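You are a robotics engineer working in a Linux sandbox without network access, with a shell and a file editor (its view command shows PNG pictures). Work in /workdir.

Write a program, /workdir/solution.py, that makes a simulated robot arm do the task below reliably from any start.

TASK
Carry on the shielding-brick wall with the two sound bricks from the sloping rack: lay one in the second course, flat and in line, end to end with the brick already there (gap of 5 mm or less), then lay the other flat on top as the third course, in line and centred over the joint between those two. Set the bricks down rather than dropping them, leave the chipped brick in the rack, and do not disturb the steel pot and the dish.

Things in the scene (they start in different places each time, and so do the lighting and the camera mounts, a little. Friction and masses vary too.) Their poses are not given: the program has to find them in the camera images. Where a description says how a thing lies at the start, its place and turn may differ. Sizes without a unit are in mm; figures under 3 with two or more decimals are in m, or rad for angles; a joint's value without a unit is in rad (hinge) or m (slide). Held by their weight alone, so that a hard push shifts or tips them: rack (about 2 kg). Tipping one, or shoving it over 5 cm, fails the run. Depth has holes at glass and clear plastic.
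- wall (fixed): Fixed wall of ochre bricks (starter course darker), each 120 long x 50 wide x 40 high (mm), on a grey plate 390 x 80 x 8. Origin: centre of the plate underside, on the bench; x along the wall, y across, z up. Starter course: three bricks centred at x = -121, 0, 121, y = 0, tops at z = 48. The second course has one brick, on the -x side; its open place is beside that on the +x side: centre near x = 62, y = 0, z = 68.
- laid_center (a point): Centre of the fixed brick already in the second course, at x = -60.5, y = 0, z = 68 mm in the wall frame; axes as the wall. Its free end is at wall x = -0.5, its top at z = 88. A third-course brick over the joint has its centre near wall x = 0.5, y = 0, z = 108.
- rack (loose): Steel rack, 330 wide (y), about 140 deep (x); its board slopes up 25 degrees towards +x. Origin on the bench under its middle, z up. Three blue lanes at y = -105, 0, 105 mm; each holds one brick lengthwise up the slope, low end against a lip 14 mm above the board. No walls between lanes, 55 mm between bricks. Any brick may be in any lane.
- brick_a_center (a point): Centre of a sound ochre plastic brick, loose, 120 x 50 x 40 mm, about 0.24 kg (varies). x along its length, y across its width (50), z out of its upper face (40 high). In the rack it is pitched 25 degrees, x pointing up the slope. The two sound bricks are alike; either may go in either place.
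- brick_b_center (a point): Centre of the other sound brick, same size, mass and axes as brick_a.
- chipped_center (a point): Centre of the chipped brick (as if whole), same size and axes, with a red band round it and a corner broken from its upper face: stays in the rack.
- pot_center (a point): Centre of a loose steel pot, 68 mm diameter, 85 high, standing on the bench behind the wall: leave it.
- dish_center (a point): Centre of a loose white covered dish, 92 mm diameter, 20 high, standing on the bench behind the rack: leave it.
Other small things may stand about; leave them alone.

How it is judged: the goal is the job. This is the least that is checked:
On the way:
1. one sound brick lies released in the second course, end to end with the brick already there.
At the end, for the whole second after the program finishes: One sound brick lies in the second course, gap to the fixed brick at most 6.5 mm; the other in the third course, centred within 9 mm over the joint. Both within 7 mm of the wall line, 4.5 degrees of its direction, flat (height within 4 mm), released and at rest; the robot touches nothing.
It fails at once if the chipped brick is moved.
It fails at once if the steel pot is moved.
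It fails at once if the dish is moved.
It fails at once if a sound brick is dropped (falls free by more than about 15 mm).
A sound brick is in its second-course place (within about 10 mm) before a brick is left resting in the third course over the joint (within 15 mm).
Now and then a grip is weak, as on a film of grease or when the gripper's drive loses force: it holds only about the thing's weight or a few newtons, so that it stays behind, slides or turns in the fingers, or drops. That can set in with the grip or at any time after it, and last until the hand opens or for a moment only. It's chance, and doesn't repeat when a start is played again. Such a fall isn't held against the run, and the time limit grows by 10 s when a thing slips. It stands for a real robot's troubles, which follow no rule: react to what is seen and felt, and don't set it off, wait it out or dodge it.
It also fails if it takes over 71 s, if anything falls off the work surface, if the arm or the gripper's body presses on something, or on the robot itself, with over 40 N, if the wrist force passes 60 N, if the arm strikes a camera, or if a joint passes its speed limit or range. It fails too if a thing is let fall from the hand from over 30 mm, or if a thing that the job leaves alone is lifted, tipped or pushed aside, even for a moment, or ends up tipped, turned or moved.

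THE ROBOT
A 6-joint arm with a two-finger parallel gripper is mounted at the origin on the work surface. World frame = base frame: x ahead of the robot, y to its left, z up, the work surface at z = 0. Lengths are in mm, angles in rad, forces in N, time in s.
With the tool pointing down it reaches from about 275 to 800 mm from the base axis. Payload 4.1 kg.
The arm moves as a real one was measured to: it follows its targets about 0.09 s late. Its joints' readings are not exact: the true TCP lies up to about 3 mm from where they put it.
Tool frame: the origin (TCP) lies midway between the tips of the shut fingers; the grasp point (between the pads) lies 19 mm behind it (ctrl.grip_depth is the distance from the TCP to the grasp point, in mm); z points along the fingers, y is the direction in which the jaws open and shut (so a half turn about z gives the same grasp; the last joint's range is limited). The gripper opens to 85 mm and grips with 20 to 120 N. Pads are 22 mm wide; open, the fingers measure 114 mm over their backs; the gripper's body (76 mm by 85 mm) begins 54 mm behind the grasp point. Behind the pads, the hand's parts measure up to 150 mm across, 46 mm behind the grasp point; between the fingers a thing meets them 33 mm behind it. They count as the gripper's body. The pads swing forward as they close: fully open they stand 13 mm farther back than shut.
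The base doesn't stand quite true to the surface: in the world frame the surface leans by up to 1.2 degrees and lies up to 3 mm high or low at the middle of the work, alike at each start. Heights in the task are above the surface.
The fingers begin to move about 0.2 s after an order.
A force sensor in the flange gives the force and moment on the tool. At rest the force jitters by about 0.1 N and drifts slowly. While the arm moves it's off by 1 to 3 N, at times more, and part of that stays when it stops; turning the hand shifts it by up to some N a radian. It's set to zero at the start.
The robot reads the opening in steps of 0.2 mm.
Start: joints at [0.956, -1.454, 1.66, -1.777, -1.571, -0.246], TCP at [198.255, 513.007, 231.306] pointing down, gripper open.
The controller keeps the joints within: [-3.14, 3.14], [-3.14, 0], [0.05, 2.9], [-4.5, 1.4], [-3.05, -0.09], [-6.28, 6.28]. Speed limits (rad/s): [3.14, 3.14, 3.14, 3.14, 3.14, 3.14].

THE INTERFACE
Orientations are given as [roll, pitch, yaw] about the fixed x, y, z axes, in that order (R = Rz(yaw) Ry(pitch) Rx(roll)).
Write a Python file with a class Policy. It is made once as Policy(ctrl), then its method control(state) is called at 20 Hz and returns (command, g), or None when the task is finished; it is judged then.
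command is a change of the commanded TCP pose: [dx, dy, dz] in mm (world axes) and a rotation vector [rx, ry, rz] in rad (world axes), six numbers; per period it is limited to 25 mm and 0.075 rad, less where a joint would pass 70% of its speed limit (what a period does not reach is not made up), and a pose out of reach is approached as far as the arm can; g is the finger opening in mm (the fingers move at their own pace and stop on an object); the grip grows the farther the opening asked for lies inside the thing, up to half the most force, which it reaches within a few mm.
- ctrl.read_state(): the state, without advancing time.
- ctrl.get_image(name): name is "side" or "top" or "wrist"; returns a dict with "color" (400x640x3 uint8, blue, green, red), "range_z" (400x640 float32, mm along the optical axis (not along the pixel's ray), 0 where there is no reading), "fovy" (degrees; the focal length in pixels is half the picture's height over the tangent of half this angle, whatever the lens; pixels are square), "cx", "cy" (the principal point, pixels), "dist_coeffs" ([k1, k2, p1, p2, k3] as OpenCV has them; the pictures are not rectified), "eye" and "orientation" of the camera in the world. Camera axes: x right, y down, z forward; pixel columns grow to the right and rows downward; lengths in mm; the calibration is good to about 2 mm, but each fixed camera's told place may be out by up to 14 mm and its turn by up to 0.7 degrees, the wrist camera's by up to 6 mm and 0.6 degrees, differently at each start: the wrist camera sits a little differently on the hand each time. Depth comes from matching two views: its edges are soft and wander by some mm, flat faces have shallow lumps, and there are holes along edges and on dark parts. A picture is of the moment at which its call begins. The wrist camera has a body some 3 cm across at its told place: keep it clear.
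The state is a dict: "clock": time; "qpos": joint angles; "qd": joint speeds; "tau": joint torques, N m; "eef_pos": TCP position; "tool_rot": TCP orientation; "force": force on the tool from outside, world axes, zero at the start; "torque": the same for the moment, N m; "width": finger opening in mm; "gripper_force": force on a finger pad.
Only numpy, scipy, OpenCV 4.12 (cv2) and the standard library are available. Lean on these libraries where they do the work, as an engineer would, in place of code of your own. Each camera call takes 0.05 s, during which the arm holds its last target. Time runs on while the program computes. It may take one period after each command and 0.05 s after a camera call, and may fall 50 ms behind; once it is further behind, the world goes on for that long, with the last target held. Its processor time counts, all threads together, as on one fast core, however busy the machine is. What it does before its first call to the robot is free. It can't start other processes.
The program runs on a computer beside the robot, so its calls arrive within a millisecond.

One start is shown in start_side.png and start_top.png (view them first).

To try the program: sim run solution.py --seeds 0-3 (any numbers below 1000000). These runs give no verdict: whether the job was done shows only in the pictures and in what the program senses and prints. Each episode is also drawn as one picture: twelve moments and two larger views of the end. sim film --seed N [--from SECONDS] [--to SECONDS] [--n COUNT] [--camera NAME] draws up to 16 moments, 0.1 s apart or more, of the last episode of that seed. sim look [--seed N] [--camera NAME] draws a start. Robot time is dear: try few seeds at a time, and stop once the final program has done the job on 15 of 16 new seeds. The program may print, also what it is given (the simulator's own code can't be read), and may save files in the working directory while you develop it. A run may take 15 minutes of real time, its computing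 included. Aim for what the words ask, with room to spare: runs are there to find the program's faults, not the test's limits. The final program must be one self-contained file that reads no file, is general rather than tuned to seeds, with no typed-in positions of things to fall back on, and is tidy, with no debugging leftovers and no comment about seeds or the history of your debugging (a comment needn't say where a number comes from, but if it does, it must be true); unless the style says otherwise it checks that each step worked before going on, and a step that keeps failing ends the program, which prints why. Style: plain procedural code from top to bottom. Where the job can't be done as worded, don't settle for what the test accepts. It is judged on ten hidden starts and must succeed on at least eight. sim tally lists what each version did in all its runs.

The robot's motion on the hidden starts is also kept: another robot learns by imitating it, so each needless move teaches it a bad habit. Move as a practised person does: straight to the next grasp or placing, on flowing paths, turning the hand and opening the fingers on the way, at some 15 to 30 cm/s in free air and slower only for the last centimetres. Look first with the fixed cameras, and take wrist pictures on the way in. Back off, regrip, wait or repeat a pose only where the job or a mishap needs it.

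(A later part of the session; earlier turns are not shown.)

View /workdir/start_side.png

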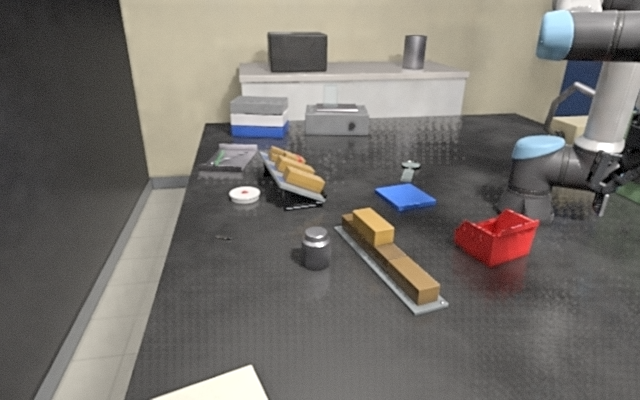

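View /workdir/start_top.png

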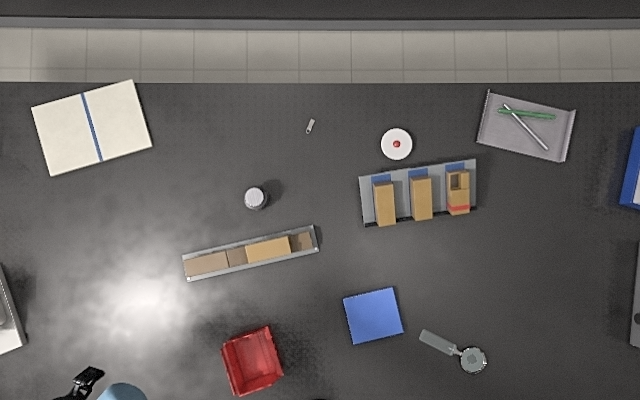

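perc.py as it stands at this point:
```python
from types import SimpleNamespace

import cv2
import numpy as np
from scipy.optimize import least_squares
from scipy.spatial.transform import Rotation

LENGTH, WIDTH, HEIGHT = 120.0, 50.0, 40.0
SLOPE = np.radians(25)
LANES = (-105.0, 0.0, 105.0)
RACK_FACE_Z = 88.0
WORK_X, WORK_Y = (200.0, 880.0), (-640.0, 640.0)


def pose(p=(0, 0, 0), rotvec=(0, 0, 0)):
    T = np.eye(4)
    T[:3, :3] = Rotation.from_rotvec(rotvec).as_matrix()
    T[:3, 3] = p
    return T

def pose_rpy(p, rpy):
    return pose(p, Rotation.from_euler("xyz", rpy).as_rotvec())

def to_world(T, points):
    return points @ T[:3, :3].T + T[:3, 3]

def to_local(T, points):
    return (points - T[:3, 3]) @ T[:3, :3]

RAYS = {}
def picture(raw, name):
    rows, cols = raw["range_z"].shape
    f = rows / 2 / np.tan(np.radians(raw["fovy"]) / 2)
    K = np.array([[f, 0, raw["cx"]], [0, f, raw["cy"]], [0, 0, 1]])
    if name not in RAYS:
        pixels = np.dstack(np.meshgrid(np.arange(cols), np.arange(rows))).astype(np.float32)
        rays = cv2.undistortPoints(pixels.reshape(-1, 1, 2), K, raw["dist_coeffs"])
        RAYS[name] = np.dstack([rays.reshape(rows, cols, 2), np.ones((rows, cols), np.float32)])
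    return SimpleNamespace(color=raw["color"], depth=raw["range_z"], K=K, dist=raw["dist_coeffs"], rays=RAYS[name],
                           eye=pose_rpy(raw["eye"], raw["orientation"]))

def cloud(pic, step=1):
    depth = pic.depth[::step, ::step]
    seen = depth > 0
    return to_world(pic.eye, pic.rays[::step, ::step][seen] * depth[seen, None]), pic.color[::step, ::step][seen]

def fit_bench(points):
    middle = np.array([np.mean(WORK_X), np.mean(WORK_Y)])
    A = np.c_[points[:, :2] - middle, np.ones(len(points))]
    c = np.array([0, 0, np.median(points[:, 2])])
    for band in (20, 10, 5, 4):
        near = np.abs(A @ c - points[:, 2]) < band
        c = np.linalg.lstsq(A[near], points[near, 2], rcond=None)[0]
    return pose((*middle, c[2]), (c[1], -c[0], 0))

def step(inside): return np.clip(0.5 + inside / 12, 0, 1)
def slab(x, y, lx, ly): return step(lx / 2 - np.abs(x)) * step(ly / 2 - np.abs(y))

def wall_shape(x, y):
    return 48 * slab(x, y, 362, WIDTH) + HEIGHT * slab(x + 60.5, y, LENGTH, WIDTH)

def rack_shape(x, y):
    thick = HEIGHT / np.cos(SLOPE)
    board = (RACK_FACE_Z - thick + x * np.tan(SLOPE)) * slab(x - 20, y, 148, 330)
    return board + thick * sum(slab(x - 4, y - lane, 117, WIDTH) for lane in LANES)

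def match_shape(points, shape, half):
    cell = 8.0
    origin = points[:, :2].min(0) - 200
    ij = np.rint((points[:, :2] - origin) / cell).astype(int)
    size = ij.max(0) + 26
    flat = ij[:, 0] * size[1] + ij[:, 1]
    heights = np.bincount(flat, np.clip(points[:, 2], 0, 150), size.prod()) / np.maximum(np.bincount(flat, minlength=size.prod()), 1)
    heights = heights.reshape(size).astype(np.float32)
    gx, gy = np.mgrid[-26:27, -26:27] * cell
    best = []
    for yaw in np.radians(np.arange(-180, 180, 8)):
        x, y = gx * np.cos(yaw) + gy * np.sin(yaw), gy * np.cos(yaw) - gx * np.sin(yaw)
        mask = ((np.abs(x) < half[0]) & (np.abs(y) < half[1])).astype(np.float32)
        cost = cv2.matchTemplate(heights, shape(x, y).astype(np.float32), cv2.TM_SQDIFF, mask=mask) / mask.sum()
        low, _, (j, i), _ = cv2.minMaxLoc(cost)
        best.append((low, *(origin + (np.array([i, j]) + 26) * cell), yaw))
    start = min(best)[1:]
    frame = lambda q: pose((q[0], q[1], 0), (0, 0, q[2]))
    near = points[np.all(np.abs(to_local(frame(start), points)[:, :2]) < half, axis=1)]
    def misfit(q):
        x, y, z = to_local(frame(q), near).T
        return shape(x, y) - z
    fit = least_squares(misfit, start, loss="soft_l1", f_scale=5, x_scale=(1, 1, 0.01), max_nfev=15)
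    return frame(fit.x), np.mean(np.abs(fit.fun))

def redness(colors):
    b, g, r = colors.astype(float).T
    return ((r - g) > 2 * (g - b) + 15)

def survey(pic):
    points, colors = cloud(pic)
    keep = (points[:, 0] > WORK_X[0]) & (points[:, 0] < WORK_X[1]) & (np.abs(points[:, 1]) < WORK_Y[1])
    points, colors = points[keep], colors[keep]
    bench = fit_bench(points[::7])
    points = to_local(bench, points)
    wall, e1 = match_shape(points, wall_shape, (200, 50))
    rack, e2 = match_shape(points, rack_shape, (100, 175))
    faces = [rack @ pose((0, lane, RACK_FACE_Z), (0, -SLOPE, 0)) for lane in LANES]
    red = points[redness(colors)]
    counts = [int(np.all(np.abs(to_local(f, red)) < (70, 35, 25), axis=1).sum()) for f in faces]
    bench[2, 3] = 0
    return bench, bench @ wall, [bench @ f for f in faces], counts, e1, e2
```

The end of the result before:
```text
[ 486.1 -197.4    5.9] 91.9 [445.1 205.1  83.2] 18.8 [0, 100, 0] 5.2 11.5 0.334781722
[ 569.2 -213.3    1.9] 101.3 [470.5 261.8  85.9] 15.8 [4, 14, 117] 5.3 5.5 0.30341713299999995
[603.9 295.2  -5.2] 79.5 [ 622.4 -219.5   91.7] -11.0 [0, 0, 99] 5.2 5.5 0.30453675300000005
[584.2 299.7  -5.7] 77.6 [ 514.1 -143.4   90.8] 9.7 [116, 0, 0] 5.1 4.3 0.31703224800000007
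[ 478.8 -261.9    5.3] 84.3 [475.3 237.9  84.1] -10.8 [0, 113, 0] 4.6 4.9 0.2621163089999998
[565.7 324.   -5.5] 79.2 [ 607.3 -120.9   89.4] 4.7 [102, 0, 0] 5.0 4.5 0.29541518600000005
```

```bash
cd /workdir; cat > t2.py <<'E'
from perc import *
import pickle
import numpy as np
out=[]
for i in (0,1,3,5):
    d=pickle.load(open(f'data/cap{i}.pkl','rb')); pic=picture(d['top'],'top')
    b,w,f,c,e1,e2=survey(pic)
    P,C=cloud(pic); k=(P[:,0] > WORK_X[0]) & (P[:, 0] < WORK_X[1]) & (np.abs(P[:, 1]) < WORK_Y[1]);P=P[k]
    B=fit_bench(P[::7]); print(B.round(3)); P=to_local(B,P)
    rack=np.linalg.inv(b)@f[1]@np.linalg.inv(pose((0,0,88),(0,-SLOPE,0)))
    L=to_local(rack,P); L=L[(abs(L[:,0])<130)&(abs(L[:,1])<200)]
    im=np.zeros((260,1300,3),'u1')
    for p in L:
        cv2.circle(im,(int(p[1]+200),int(130-p[0])),2,[int(v) for v in cv2.applyColorMap(np.uint8([[np.clip(128+4*(p[2]-rack_shape(p[0],p[1])),0,255)]]),cv2.COLORMAP_TURBO)[0,0]],-1)
        for y0,cl in((0,(0,255,255)),(105,(0,255,0)),(-105,(0,0,255)),(52,(255,255,255))):
            if abs(p[1]-y0)<10: cv2.circle(im,(int(800+2*p[0]),int(250-2*p[2])),1,cl,-1)
    for x in np.arange(-130,130,.5):
        for y in(0,52): im[int(250-2*rack_shape(x,y)),int(800+2*x)]=(255,100,0)
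    out.append(im)
cv2.imwrite('pics/a.png',np.vstack(out))
E
python3 t2.py
```

View /workdir/pics/a.png

```text
[[ 1.000e+00 -0.000e+00  8.000e-03  5.400e+02]
 [-0.000e+00  1.000e+00  2.800e-02  0.000e+00]
 [-8.000e-03 -2.800e-02  1.000e+00  2.564e+00]
 [ 0.000e+00  0.000e+00  0.000e+00  1.000e+00]]
[[ 1.000e+00 -0.000e+00  9.000e-03  5.400e+02]
 [-0.000e+00  1.000e+00  1.000e-02  0.000e+00]
 [-9.000e-03 -1.000e-02  1.000e+00 -8.621e+00]
 [ 0.000e+00  0.000e+00  0.000e+00  1.000e+00]]
[[ 1.00e+00 -0.00e+00  9.00e-03  5.40e+02]
 [-0.00e+00  1.00e+00  1.80e-02  0.00e+00]
 [-9.00e-03 -1.80e-02  1.00e+00  6.72e+00]
 [ 0.00e+00  0.00e+00  0.00e+00  1.00e+00]]
[[ 1.000e+00 -0.000e+00  9.000e-03  5.400e+02]
 [-0.000e+00  1.000e+00  1.600e-02  0.000e+00]
 [-9.000e-03 -1.600e-02  1.000e+00 -9.194e+00]
 [ 0.000e+00  0.000e+00  0.000e+00  1.000e+00]]
```

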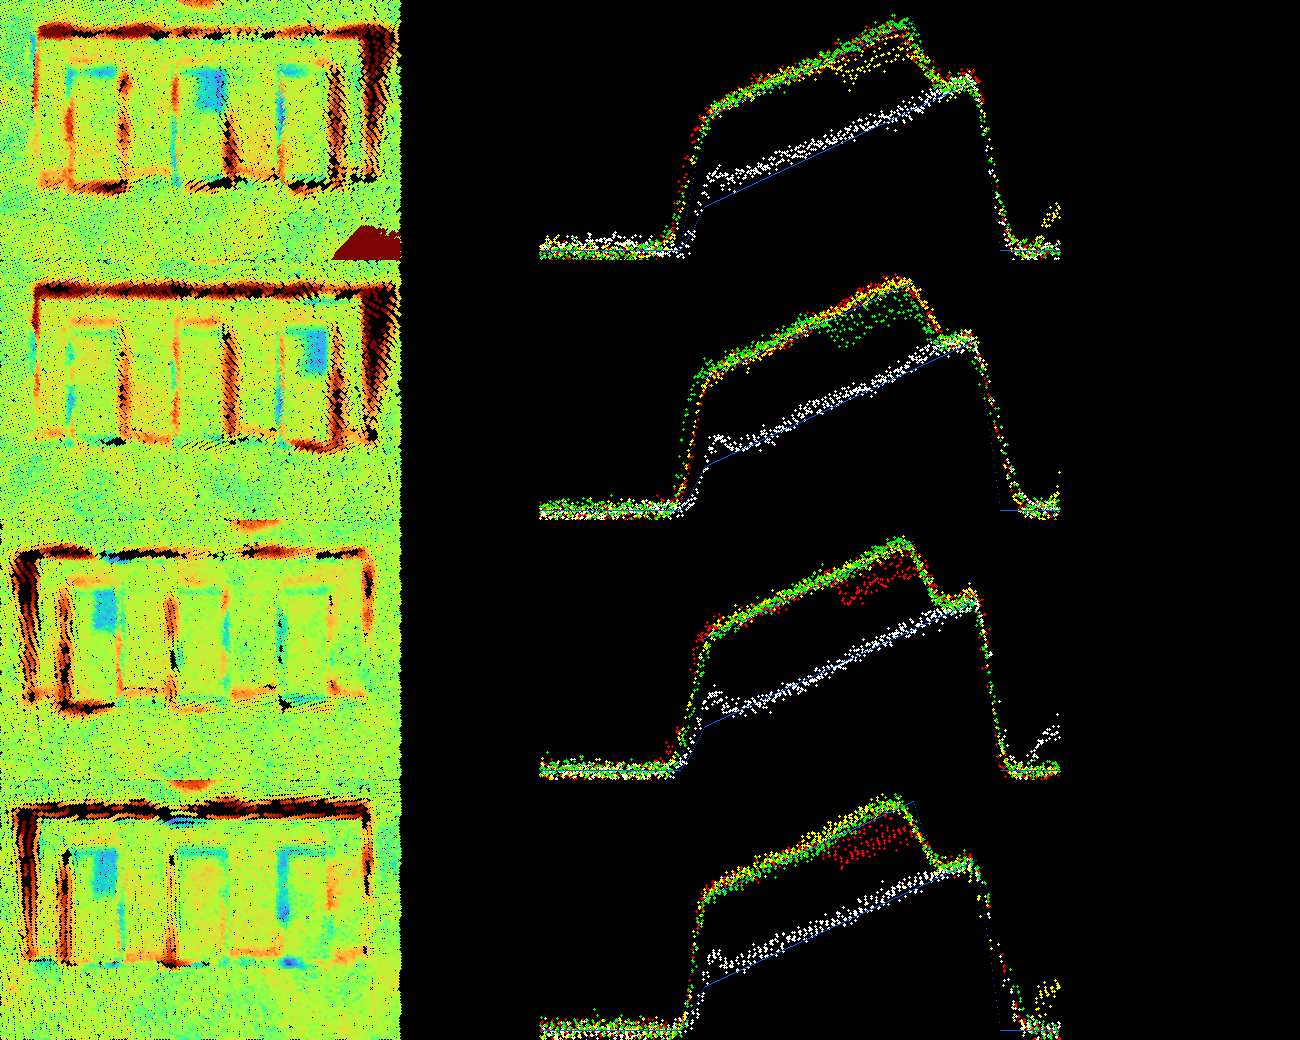

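```bash
cd /workdir; cat > face.py <<'E'

def ochre(colors):
    b, g, r = np.moveaxis(colors.astype(np.float32), -1, 0)
    return ((r - b > 0.12 * r) & (r - g < 2 * (g - b) + 10)) | (g > 240)

def project(pic, points):
    """Pixel columns, rows and depths of points in the camera frame."""
    z = np.maximum(points[..., 2], 1)
    x, y = points[..., 0] / z, points[..., 1] / z
    k1, k2, p1, p2, k3 = pic.dist
    r2 = x * x + y * y
    radial = 1 + r2 * (k1 + r2 * (k2 + r2 * k3))
    u = x * radial + 2 * p1 * x * y + p2 * (r2 + 2 * x * x)
    v = y * radial + 2 * p2 * x * y + p1 * (r2 + 2 * y * y)
    return (u * pic.K[0, 0] + pic.K[0, 2]).astype(np.float32), (v * pic.K[1, 1] + pic.K[1, 2]).astype(np.float32), z

def depth_beyond(pic, face, points):
    u, v, z = project(pic, to_world(np.linalg.inv(pic.eye) @ face, points))
    depth = cv2.remap(pic.depth, u, v, cv2.INTER_NEAREST)
    return np.where(depth > 0, depth - z, np.nan)

def largest_plane(points, max_tilt, band):
    if len(points) < 30:
        return None
    a, b, c = points[np.random.default_rng(0).integers(len(points), size=(3, 120))]
    normals = np.cross(b - a, c - a)
    normals *= np.sign(normals[:, 2:]) / (np.linalg.norm(normals, axis=1, keepdims=True) + 1e-9)
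    few = points[::1 + len(points) // 800]
    votes = (np.abs(few @ normals.T - np.sum(a * normals, 1)) < band).sum(0) * (normals[:, 2] > np.cos(max_tilt))
    if not votes.any():
        return None
    centre, normal = a[votes.argmax()], normals[votes.argmax()]
    for _ in range(3):
        on = points[np.abs((points - centre) @ normal) < band]
        centre = on.mean(0)
        normal = np.linalg.eigh(np.cov(on.T))[1][:, 0]
    return on, normal * np.sign(normal[2])

def fit_face(pic, guess, reach, max_tilt=0.2, keep_tilt=False, width=WIDTH, height=HEIGHT, dbg=None):
    points, colors = cloud(pic, 4)
    points = to_local(guess, points[ochre(colors)])
    points = points[np.all(np.abs(points) < (LENGTH / 2 + reach[0], width / 2 + reach[1], reach[2]), axis=1)]
    plane = largest_plane(points, max_tilt, 1.5)
    if plane is None:
        return None
    on, normal = plane
    if keep_tilt:
        normal = np.array([0, 0, 1.0])
    face = guess @ pose((0, 0, on.mean(0) @ normal / normal[2]), Rotation.align_vectors([normal], [[0, 0, 1]])[0].as_rotvec())

    nx, ny = int(LENGTH / 2 + reach[0]), int(width / 2 + reach[1])
    gx, gy = np.mgrid[-nx:nx + 1, -ny:ny + 1].astype(float)
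    beyond = depth_beyond(pic, face, np.dstack([gx, gy, 0 * gx]))
    votes = (np.abs(beyond) < 4).astype(np.float32) - (beyond > 8)
    score = cv2.matchTemplate(votes, np.ones((int(LENGTH) + 1, int(width) + 1), np.float32), cv2.TM_CCORR)
    sx, sy = np.mgrid[-reach[0]:reach[0] + 1, -reach[1]:reach[1] + 1]
    best = np.argmax(score - 2 * np.hypot(sx, sy))
    face = face @ pose((sx.flat[best], sy.flat[best], 0))
    if dbg is not None: dbg['coarse'] = face; dbg['score'] = score.flat[best]
    if score.flat[best] < 500:
        return None

    smooth = cv2.GaussianBlur(pic.color, (0, 0), 0.8)
    dx, dy = (cv2.Sobel(smooth, cv2.CV_32F, *d) for d in ((1, 0), (0, 1)))
    edges = np.sqrt(np.sqrt(cv2.transform(dx * dx + dy * dy, np.ones((1, 3)))))
    for axis, shifts, turns in ((1, np.arange(-5, 5.1, 0.5), np.arange(-3.5, 3.6, 0.5)), (0, np.arange(-5, 5.1, 0.2), [0]),
                                (1, np.arange(-0.6, 0.7, 0.15), np.arange(-0.6, 0.7, 0.15))):
        half = np.array([LENGTH, width]) / 2
        along = np.arange(3 - half[1 - axis], half[1 - axis] - 2, 2.0)
        eye = to_local(face, pic.eye[:3, 3])
        lines = []
        for side in (-1, 1):
            for z in (0, -height) if side * eye[axis] > half[axis] else (0,):
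                line = np.full((len(along), 3), float(z))
                line[:, axis], line[:, 1 - axis] = side * half[axis], along
                lines.append(line)
        lines = np.vstack(lines)
        inset = lines.copy(); 
        lines = lines[depth_beyond(pic, face, lines[None])[0] > -20] if False else lines[~(depth_beyond(pic, face, lines[None])[0] < -30)]
        shift, turn = (g.reshape(-1, 1) for g in np.meshgrid(shifts, np.radians(turns)))
        moved = np.dstack([lines[:, 0] - turn * lines[:, 1], lines[:, 1] + turn * lines[:, 0], lines[:, 2] + 0 * turn])
        moved[..., axis] += shift
        u, v, _ = project(pic, to_world(np.linalg.inv(pic.eye) @ face, moved))
        inside = np.all((u > 1) & (u < edges.shape[1] - 2) & (v > 1) & (v < edges.shape[0] - 2), axis=0)
        if inside.sum() < 8:
            continue
        best = cv2.remap(edges, u, v, cv2.INTER_LINEAR)[:, inside].sum(1).argmax()
        face = face @ pose(np.eye(3)[axis] * shift[best], (0, 0, turn[best, 0]))
    return face
E
cat > mot.py <<'E'

PERIOD = 0.05
SPEED, TURN_RATE, RAMP = 280.0, 1.1, 0.5
FLIP = pose(rotvec=(np.pi, 0, 0))
inv = np.linalg.inv

class Mishap(Exception):
    pass

def rotvec_of(T): return Rotation.from_matrix(T[:3, :3]).as_rotvec()
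def shifted(T, v):
    T = T.copy(); T[:3, 3] += v
    return T
def tool_pose(arm): return pose_rpy(arm.state["eef_pos"], arm.state["tool_rot"])
def change(a, b):
    return np.r_[b[:3, 3] - a[:3, 3], Rotation.from_matrix(b[:3, :3] @ a[:3, :3].T).as_rotvec()]
def changed(T, d):
    out = pose(T[:3, 3] + d[:3], d[3:])
    out[:3, :3] = out[:3, :3] @ T[:3, :3]
    return out

def progress(t, duration):
    ramp = min(RAMP, duration / 2)
    def ramped(s):
        s = max(s, 0)
        return s - ramp / 2 if s > ramp else s / 2 - ramp / (2 * np.pi) * np.sin(np.pi * s / ramp)
    return (ramped(t) - ramped(t - duration + ramp)) / (duration - ramp)

def glide(arm, target, duration=None):
    d = change(arm.goal, target)
    if duration is None:
        duration = RAMP + max(np.linalg.norm(d[:3]) / SPEED, np.linalg.norm(d[3:]) / TURN_RATE, 0.2)
    arm.strokes.append((arm.time, duration, d))
    arm.goal = target
    return arm.time + duration

def halt(arm):
    arm.base = arm.goal = tool_pose(arm)
    arm.strokes = []

def tick(arm):
    arm.time += PERIOD
    while arm.strokes and arm.time >= arm.strokes[0][0] + arm.strokes[0][1]:
        arm.base = changed(arm.base, arm.strokes.pop(0)[2])
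    target = arm.base
    for start, duration, d in arm.strokes:
        target = changed(target, d * progress(arm.time - start, duration))
    d = change(arm.sent, target)
    d /= max(1, np.linalg.norm(d[:3]) / 24, np.linalg.norm(d[3:]) / 0.072)
    arm.sent = changed(arm.sent, d)
    yield d, arm.opening

def run_until(arm, time):
    while arm.time < time - 1e-6:
        yield from tick(arm)

def look(arm, name="wrist"):
    return picture(arm.ctrl.get_image(name), name)

def look_wrist(arm):
    arm.state = arm.ctrl.read_state()
    pic = look(arm)
    pic.tool = tool_pose(arm)
    return pic

def note(*a): print(*a)
def rel(a, b):
    T = inv(a) @ b
    return np.round(np.r_[T[:3, 3], np.degrees(rotvec_of(T))], 1)

def job(arm):
    bench, wall, faces, counts, e1, e2 = survey(look(arm, "top"))
    note(counts, e1, e2)
    faces.pop(int(np.argmax(counts)))
    fixed = wall @ pose((-60.5, 0, 88), (0, 0, np.pi))
    up = bench[:3, 2]
    here = arm.goal[:3, 3]
    faces.sort(key=lambda f: np.linalg.norm(f[:3, 3] - here) - np.linalg.norm(f[:3, 3] - fixed[:3, 3]))
    GRASP = pose((0, 0, -14 - arm.ctrl.grip_depth)) @ FLIP
    for n, slot in enumerate((pose((-122, 0, 0)), pose((-61, 0, 40)))):
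        face = faces[n]
        arm.opening = 85
        end = glide(arm, face @ pose((0, 0, 90)) @ GRASP)
        yield from run_until(arm, end - 0.45)
        seen = fit_face(look_wrist(arm), face, (25, 25, 20))
        note('rack', arm.state['clock'], rel(face, seen))
        if n == 0:
            off = seen[:3, 3] - face[:3, 3]
            fixed, faces[1] = shifted(fixed, off), shifted(faces[1], off)
        face = seen
        glide(arm, face @ pose((0, 0, 90)) @ GRASP, 0.5)
        yield from run_until(arm, end - 0.3)
        end = glide(arm, face @ GRASP, 1.0)
        yield from run_until(arm, end - 0.6)
        seen = fit_face(look_wrist(arm), face, (10, 10, 10))
        note('rack2', rel(face, seen))
        glide(arm, seen @ GRASP, 0.4)
        yield from run_until(arm, end - 0.2)
        arm.opening = 35
        for _ in range(40):
            yield from tick(arm)
            if arm.state['gripper_force'] > 30: break
        note('grip', arm.state['clock'], arm.state['width'], rel(arm.goal, tool_pose(arm)))
        end = glide(arm, shifted(arm.goal, 100 * up), 0.9)
        yield from run_until(arm, end - 0.5)
        pic = look_wrist(arm)
        held = inv(pic.tool) @ fit_face(pic, pic.tool @ inv(GRASP), (12, 8, 25), 0.7)
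        note('held', rel(inv(GRASP), held))
        above = lambda h, back=0: fixed @ pose((slot[0, 3] - back, 0, HEIGHT + h)) @ inv(held)
        end = glide(arm, above(50))
        yield from run_until(arm, end - 0.45)
        glide(arm, above(25), 0.7)
        yield from run_until(arm, end - 0.1)
        pic = look_wrist(arm)
        if n == 0:
            seen = fit_face(pic, fixed, (20, 20, 18), keep_tilt=True)
            note('fixed', rel(fixed, seen)); fixed = seen
        h = inv(pic.tool) @ fit_face(pic, pic.tool @ held, (12, 8, 15), 0.7)
        note('held', rel(inv(GRASP), h)); held = h
        glide(arm, above(25, 4 * (n == 0)), 0.35)
        if n == 0:
            end = glide(arm, fixed @ slot @ pose((-4, 0, 12)) @ inv(held), 0.8)
            yield from run_until(arm, end - 0.2)
            pic = look_wrist(arm)
            seen = fit_face(pic, fixed, (6, 6, 6), keep_tilt=True)
            note('fixed', rel(fixed, seen)); fixed = seen
            h = inv(pic.tool) @ fit_face(pic, pic.tool @ held, (6, 6, 6), 0.7)
            note('held', rel(inv(GRASP), h)); held = h
        seat = fixed @ slot @ inv(held)
        end = glide(arm, shifted(seat, 3 * up), 0.5 if n == 0 else 0.7)
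        yield from run_until(arm, end - 0.25)
        f0 = arm.state['force'] @ up
        for _ in range(20):
            glide(arm, shifted(arm.goal, -0.45 * up), 0.2)
            yield from tick(arm)
            if arm.state['force'] @ up - f0 > 5: break
        note('touch', arm.state['clock'], rel(seat, tool_pose(arm)), arm.state['force'])
        halt(arm)
        arm.opening = 72
        for _ in range(30):
            yield from tick(arm)
            if arm.state['width'] > 58: break
        end = glide(arm, shifted(arm.goal, 90 * up), 0.9)
        yield from run_until(arm, end - 0.3)
        pic = look_wrist(arm)
        seen = fit_face(pic, fixed @ slot, (12, 12, 12))
        note('laid', rel(fixed @ slot, seen))
        if n == 0:
            note('fixed', rel(fixed, fit_face(pic, fixed, (6, 6, 6), keep_tilt=True)))
    yield from run_until(arm, end)

class Policy:
    def __init__(self, ctrl):
        cv2.setNumThreads(1)
        self.arm = SimpleNamespace(ctrl=ctrl, state=ctrl.read_state(), time=0.0, opening=85)
        halt(self.arm)
        self.arm.sent = self.arm.goal
        self.steps = job(self.arm)
    def control(self, state):
        self.arm.state = state
        return next(self.steps, None)
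E
sed -i 's/& (np.abs(points\[:, 1\]) < WORK_Y\[1\])/\& (np.abs(points[:, 1]) < WORK_Y[1]) \& (points[:, 2] < 170)/' perc.py
cat > hook.py <<'E'

# ---- development hook
import pickle, time as _time, traceback
_LOG = dict(fits=[], st=[], pics=[])
_fit = fit_face
def fit_face(pic, *a, **k):
    t = _time.process_time(); r = _fit(pic, *a, **k)
    _LOG['fits'].append((len(_LOG['pics']) - 1, a, k, r, _time.process_time() - t)); return r
_picture = picture
def picture(raw, name, *a):
    p = _picture(raw, name, *a); _LOG['pics'].append((name, raw, _LOG['st'][-1] if _LOG['st'] else None)); return p
_P = Policy
class Policy(_P):
    def control(self, state):
        _LOG['st'].append(dict(state, sent=self.arm.sent[:3, 3].copy(), g=self.arm.opening))
        try: r = _P.control(self, state)
        except Exception: print(traceback.format_exc()); r = None
        if r is None or state['clock'] > 69:
            tag = '%d' % (abs(_LOG['pics'][0][1]['eye'][0]) * 1000)
            print('log', tag, 'clock', state['clock']); pickle.dump(_LOG, open(f'/workdir/data/log{tag}.pkl', 'wb')); return None
        return r
E
cat perc.py face.py mot.py > lib.py; cat lib.py hook.py > dev.py; sim run dev.py --seeds 0-1
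```

```text
seed 0: ran (19.0 s, 0.25 s of it while the program computed)
  peaks (forces smoothed over 0.04 s; joint_speed as a share of its limit): {'wrist_N': 5.8, 'joint_speed': 0.59}
  printed:
    [116, 0, 0] 5.0973015027375 4.252039034528367
    rack 2.95 [-4.4 -4.4  5.5  0.1 -0.3  0.8]
    rack2 [-0.2  0.3  0.7  0.1  0.   0. ]
    grip 4.5 49.13000000000001 [ 0.3  0.1 -0.2 -0.   0.  -0. ]
    held [-1.6 -1.5 -1.9  0.4  1.2 -0.1]
    fixed [-3.8 -4.2 -1.8  0.  -0.   0.6]
    held [-1.6 -2.  -2.   0.3  1.1  0.5]
    fixed [-0.8  0.1  0.4  0.  -0.   0.8]
    held [ 1.6 -2.  -2.   0.4  1.1  0.5]
    touch 8.55 [ 0.   0.  -0.7 -0.   0.   0. ] [ -2.74869848 -11.60926734   3.20216194]
    laid [-1.2  0.3  0.2  0.5  0.2 -0.1]
    fixed [ 0.  -0.3 -0.3  0.  -0.  -0.5]
    rack 11.35 [-0.8  1.3  0.1  0.4 -0.3  1.1]
    rack2 [ 0.2 -0.9  0.2 -0.2  0.1 -0.3]
    grip 12.9 49.13000000000001 [ 0.3  0.  -0.2 -0.   0.  -0. ]
    held [-0.4 -1.5  0.1  0.2  0.2 -0.3]
    held [-0.2 -1.1 -0.   0.2  0.1 -0.9]
    touch 16.45 [ 0.   0.  -0.8 -0.   0.   0. ] [ -3.62661296 -12.34960043   3.93366137]
    laid [-0.6 -1.5  0.2  0.5  0.2  1.5]
    log 558146 clock 17.7
seed 1: ran (17.23 s, 0.28 s of it while the program computed)
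  peaks (forces smoothed over 0.04 s; joint_speed as a share of its limit): {'wrist_N': 5.82, 'joint_speed': 0.25}
  printed:
    [5, 14, 116] 5.2450241748631194 5.573788455231364
    rack 1.7333 [  6.8 -15.9  -2.4  -0.3   0.1   0.3]
    rack2 [ 0.6  0.5  0.1  0.1 -0.1  0.8]
    grip 3.2833 49.13000000000001 [ 0.4  0.1 -0.2 -0.   0.1  0. ]
    held [-1.   4.3 -0.2 -0.   0.1 -0.1]
    fixed [ 0.6  5.8  3.4 -0.  -0.   0.2]
    held [-1.   4.4 -0.3  0.   0.1  0.7]
    fixed [ 0.8  4.8 -0.   0.  -0.   0.2]
    held [ 4.   4.6 -0.3  0.1  0.1  2.2]
    touch 7.1833 [-0.   0.   0.2 -0.  -0.  -0. ] [-6.74169688  5.56272276  2.55412932]
    laid [-5.  -1.8 -0.6  0.3 -0.4 -0.5]
    fixed [-0.4 -3.2 -0.   0.  -0.   0.3]
    rack 9.7833 [ 1.8  0.6  0.7 -0.1  0.   1.1]
    rack2 [-0.8 -0.3  0.  -0.1 -0.1  0.1]
    grip 11.3333 49.13000000000001 [ 0.4  0.1 -0.2 -0.   0.1 -0. ]
    held [-0.   4.1 -0.3 -0.   0.1 -0. ]
    held [-0.   4.2 -0.3 -0.   0.1 -0.7]
    touch 14.6833 [ 0.1 -0.1 -0.5  0.   0.   0. ] [-6.74559678  6.46111277  4.66364482]
    laid [-1.2  0.9  0.2  0.2 -0.3 -0.4]
    log 529950 clock 15.9333
seed 0 drawn, picture: /workdir/pics/film_8_0.png
seed 1 drawn, picture: /workdir/pics/film_8_1.png
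2 run
```

View /workdir/pics/film_8_0.png

```bash
cd /workdir; cat > ov.py <<'E'
import sys,pickle,importlib
L=importlib.import_module(sys.argv[1]); globals().update(vars(L))
log=pickle.load(open(f'data/log{sys.argv[2]}.pkl','rb'))
sel=[int(a) for a in sys.argv[3:]]
tiles={}
for i,a,k,r,t in log['fits']:
    if sel and i not in sel: continue
    name,raw,st=log['pics'][i]; pic=picture(raw,name)
    r2=fit_face(pic,*a,**k)
    print(i,'t=%.2f cpu %.3f'%(st['clock'],t), None if r2 is None else np.round(np.r_[(np.linalg.inv(a[0])@r2)[:3,3],np.degrees(rotvec_of(np.linalg.inv(a[0])@r2))],1))
    if i not in tiles:
        z=raw['range_z']; d=cv2.applyColorMap((z*4%256).astype('u1'),cv2.COLORMAP_TURBO); d[z==0]=0
        tiles[i]=[raw['color'].copy(),d]
    if r2 is None: continue
    s=np.linspace(-1,1,25); o=np.ones(25)
    P=np.c_[np.r_[s,s,o,-o]*60,np.r_[o,-o,s,s]*25,np.zeros(100)]
    u,v,_=project(pic,to_world(np.linalg.inv(pic.eye)@r2,P))
    for im in tiles[i]:
        for x,y in zip(u,v): cv2.circle(im,(int(round(x)),int(round(y))),1,(255,0,255),-1)
        cv2.putText(im,str(i),(5,25),0,1,(0,255,0),2)
if sel: im=np.vstack([np.hstack(t) for t in tiles.values()])
else:
    T=[t[0] for t in tiles.values()]; T+=[T[0]*0]*(-len(T)%3); im=np.vstack([np.hstack(T[i:i+3]) for i in range(0,len(T),3)])
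cv2.imwrite('pics/ov%s.png'%sys.argv[2],im)
E
python3 ov.py lib 529950; python3 ov.py lib 558146 1 3 4 5
```

View /workdir/pics/ov529950.png

View /workdir/pics/ov558146.png

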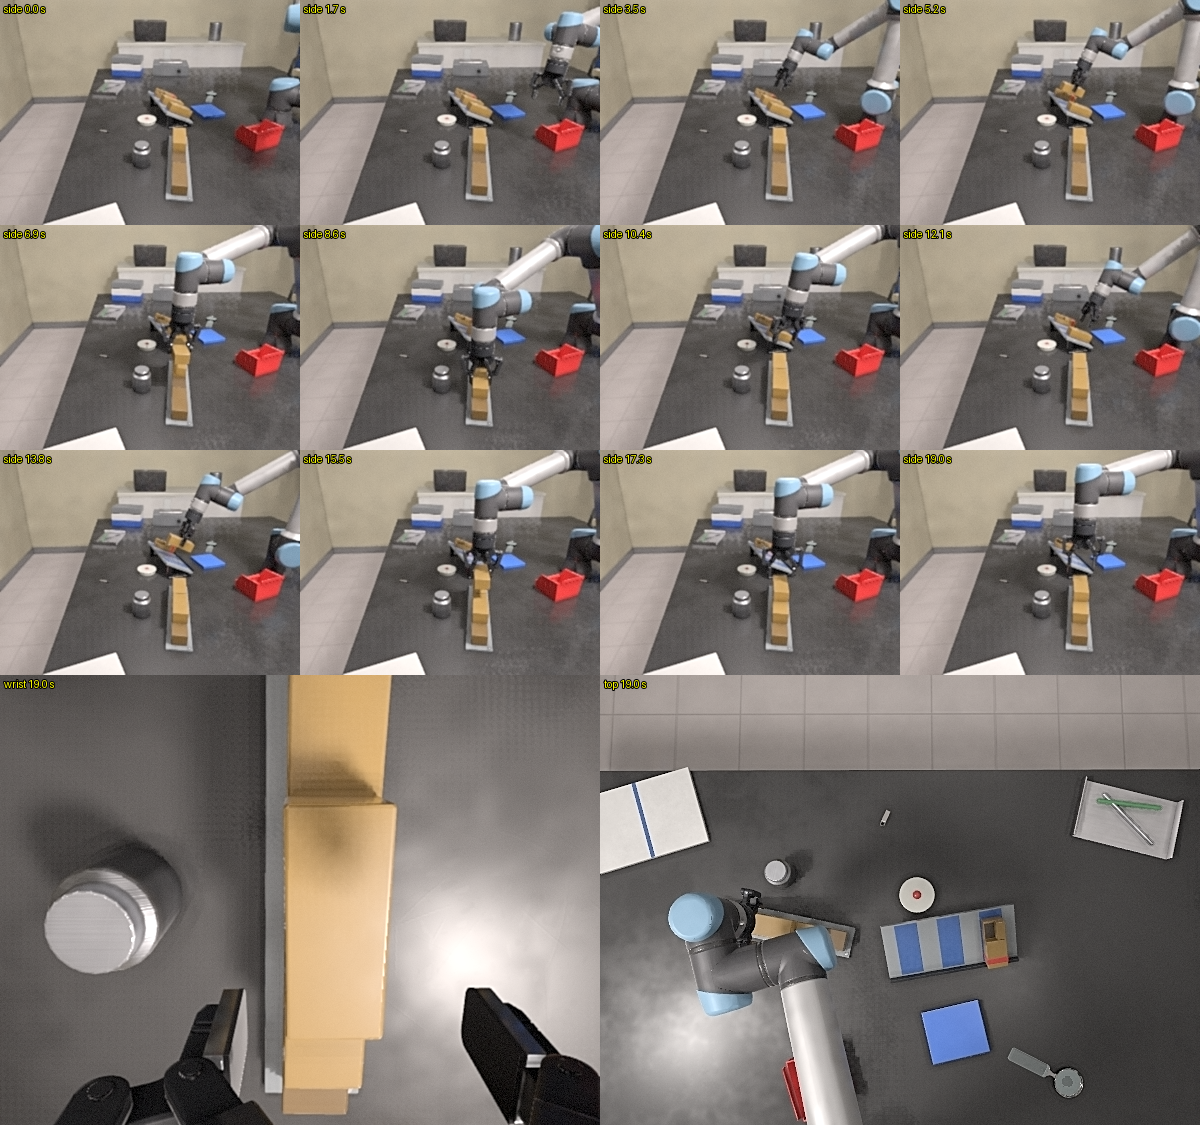

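```text
1 t=1.73 cpu 0.024 [  6.8 -15.9  -2.4  -0.3   0.1   0.3]
2 t=2.33 cpu 0.018 [ 0.6  0.5  0.1  0.1 -0.1  0.8]
3 t=3.68 cpu 0.029 [-1.   4.3 -0.2 -0.   0.1 -0.1]
4 t=5.73 cpu 0.019 [ 0.6  5.8  3.4 -0.  -0.   0.2]
4 t=5.73 cpu 0.015 [-0.   0.1 -0.   0.1 -0.   0.8]
5 t=6.38 cpu 0.016 [ 0.8  4.8 -0.   0.  -0.   0.2]
5 t=6.38 cpu 0.019 [ 5.   0.1  0.   0.  -0.   1.5]
6 t=8.08 cpu 0.020 [-5.  -1.8 -0.6  0.3 -0.4 -0.5]
6 t=8.08 cpu 0.016 [-0.4 -3.2 -0.   0.  -0.   0.3]
7 t=9.78 cpu 0.016 [ 1.8  0.6  0.7 -0.1  0.   1.1]
8 t=10.38 cpu 0.016 [-0.8 -0.3  0.  -0.1 -0.1  0.1]
9 t=11.73 cpu 0.016 [-0.   4.1 -0.3 -0.   0.1 -0. ]
10 t=13.73 cpu 0.016 [ 0.   0.  -0.1 -0.   0.  -0.6]
11 t=15.58 cpu 0.016 [-1.2  0.9  0.2  0.2 -0.3 -0.4]
1 t=2.95 cpu 0.028 [-4.4 -4.4  5.5  0.1 -0.3  0.8]
3 t=4.90 cpu 0.016 [-1.6 -1.5 -1.9  0.4  1.2 -0.1]
4 t=7.20 cpu 0.012 [-3.8 -4.2 -1.8  0.  -0.   0.6]
4 t=7.20 cpu 0.012 [ 0.  -0.5 -0.1 -0.1 -0.   0.6]
5 t=7.85 cpu 0.016 [-0.8  0.1  0.4  0.  -0.   0.8]
5 t=7.85 cpu 0.016 [ 3.2 -0.  -0.   0.1 -0.   0. ]
```

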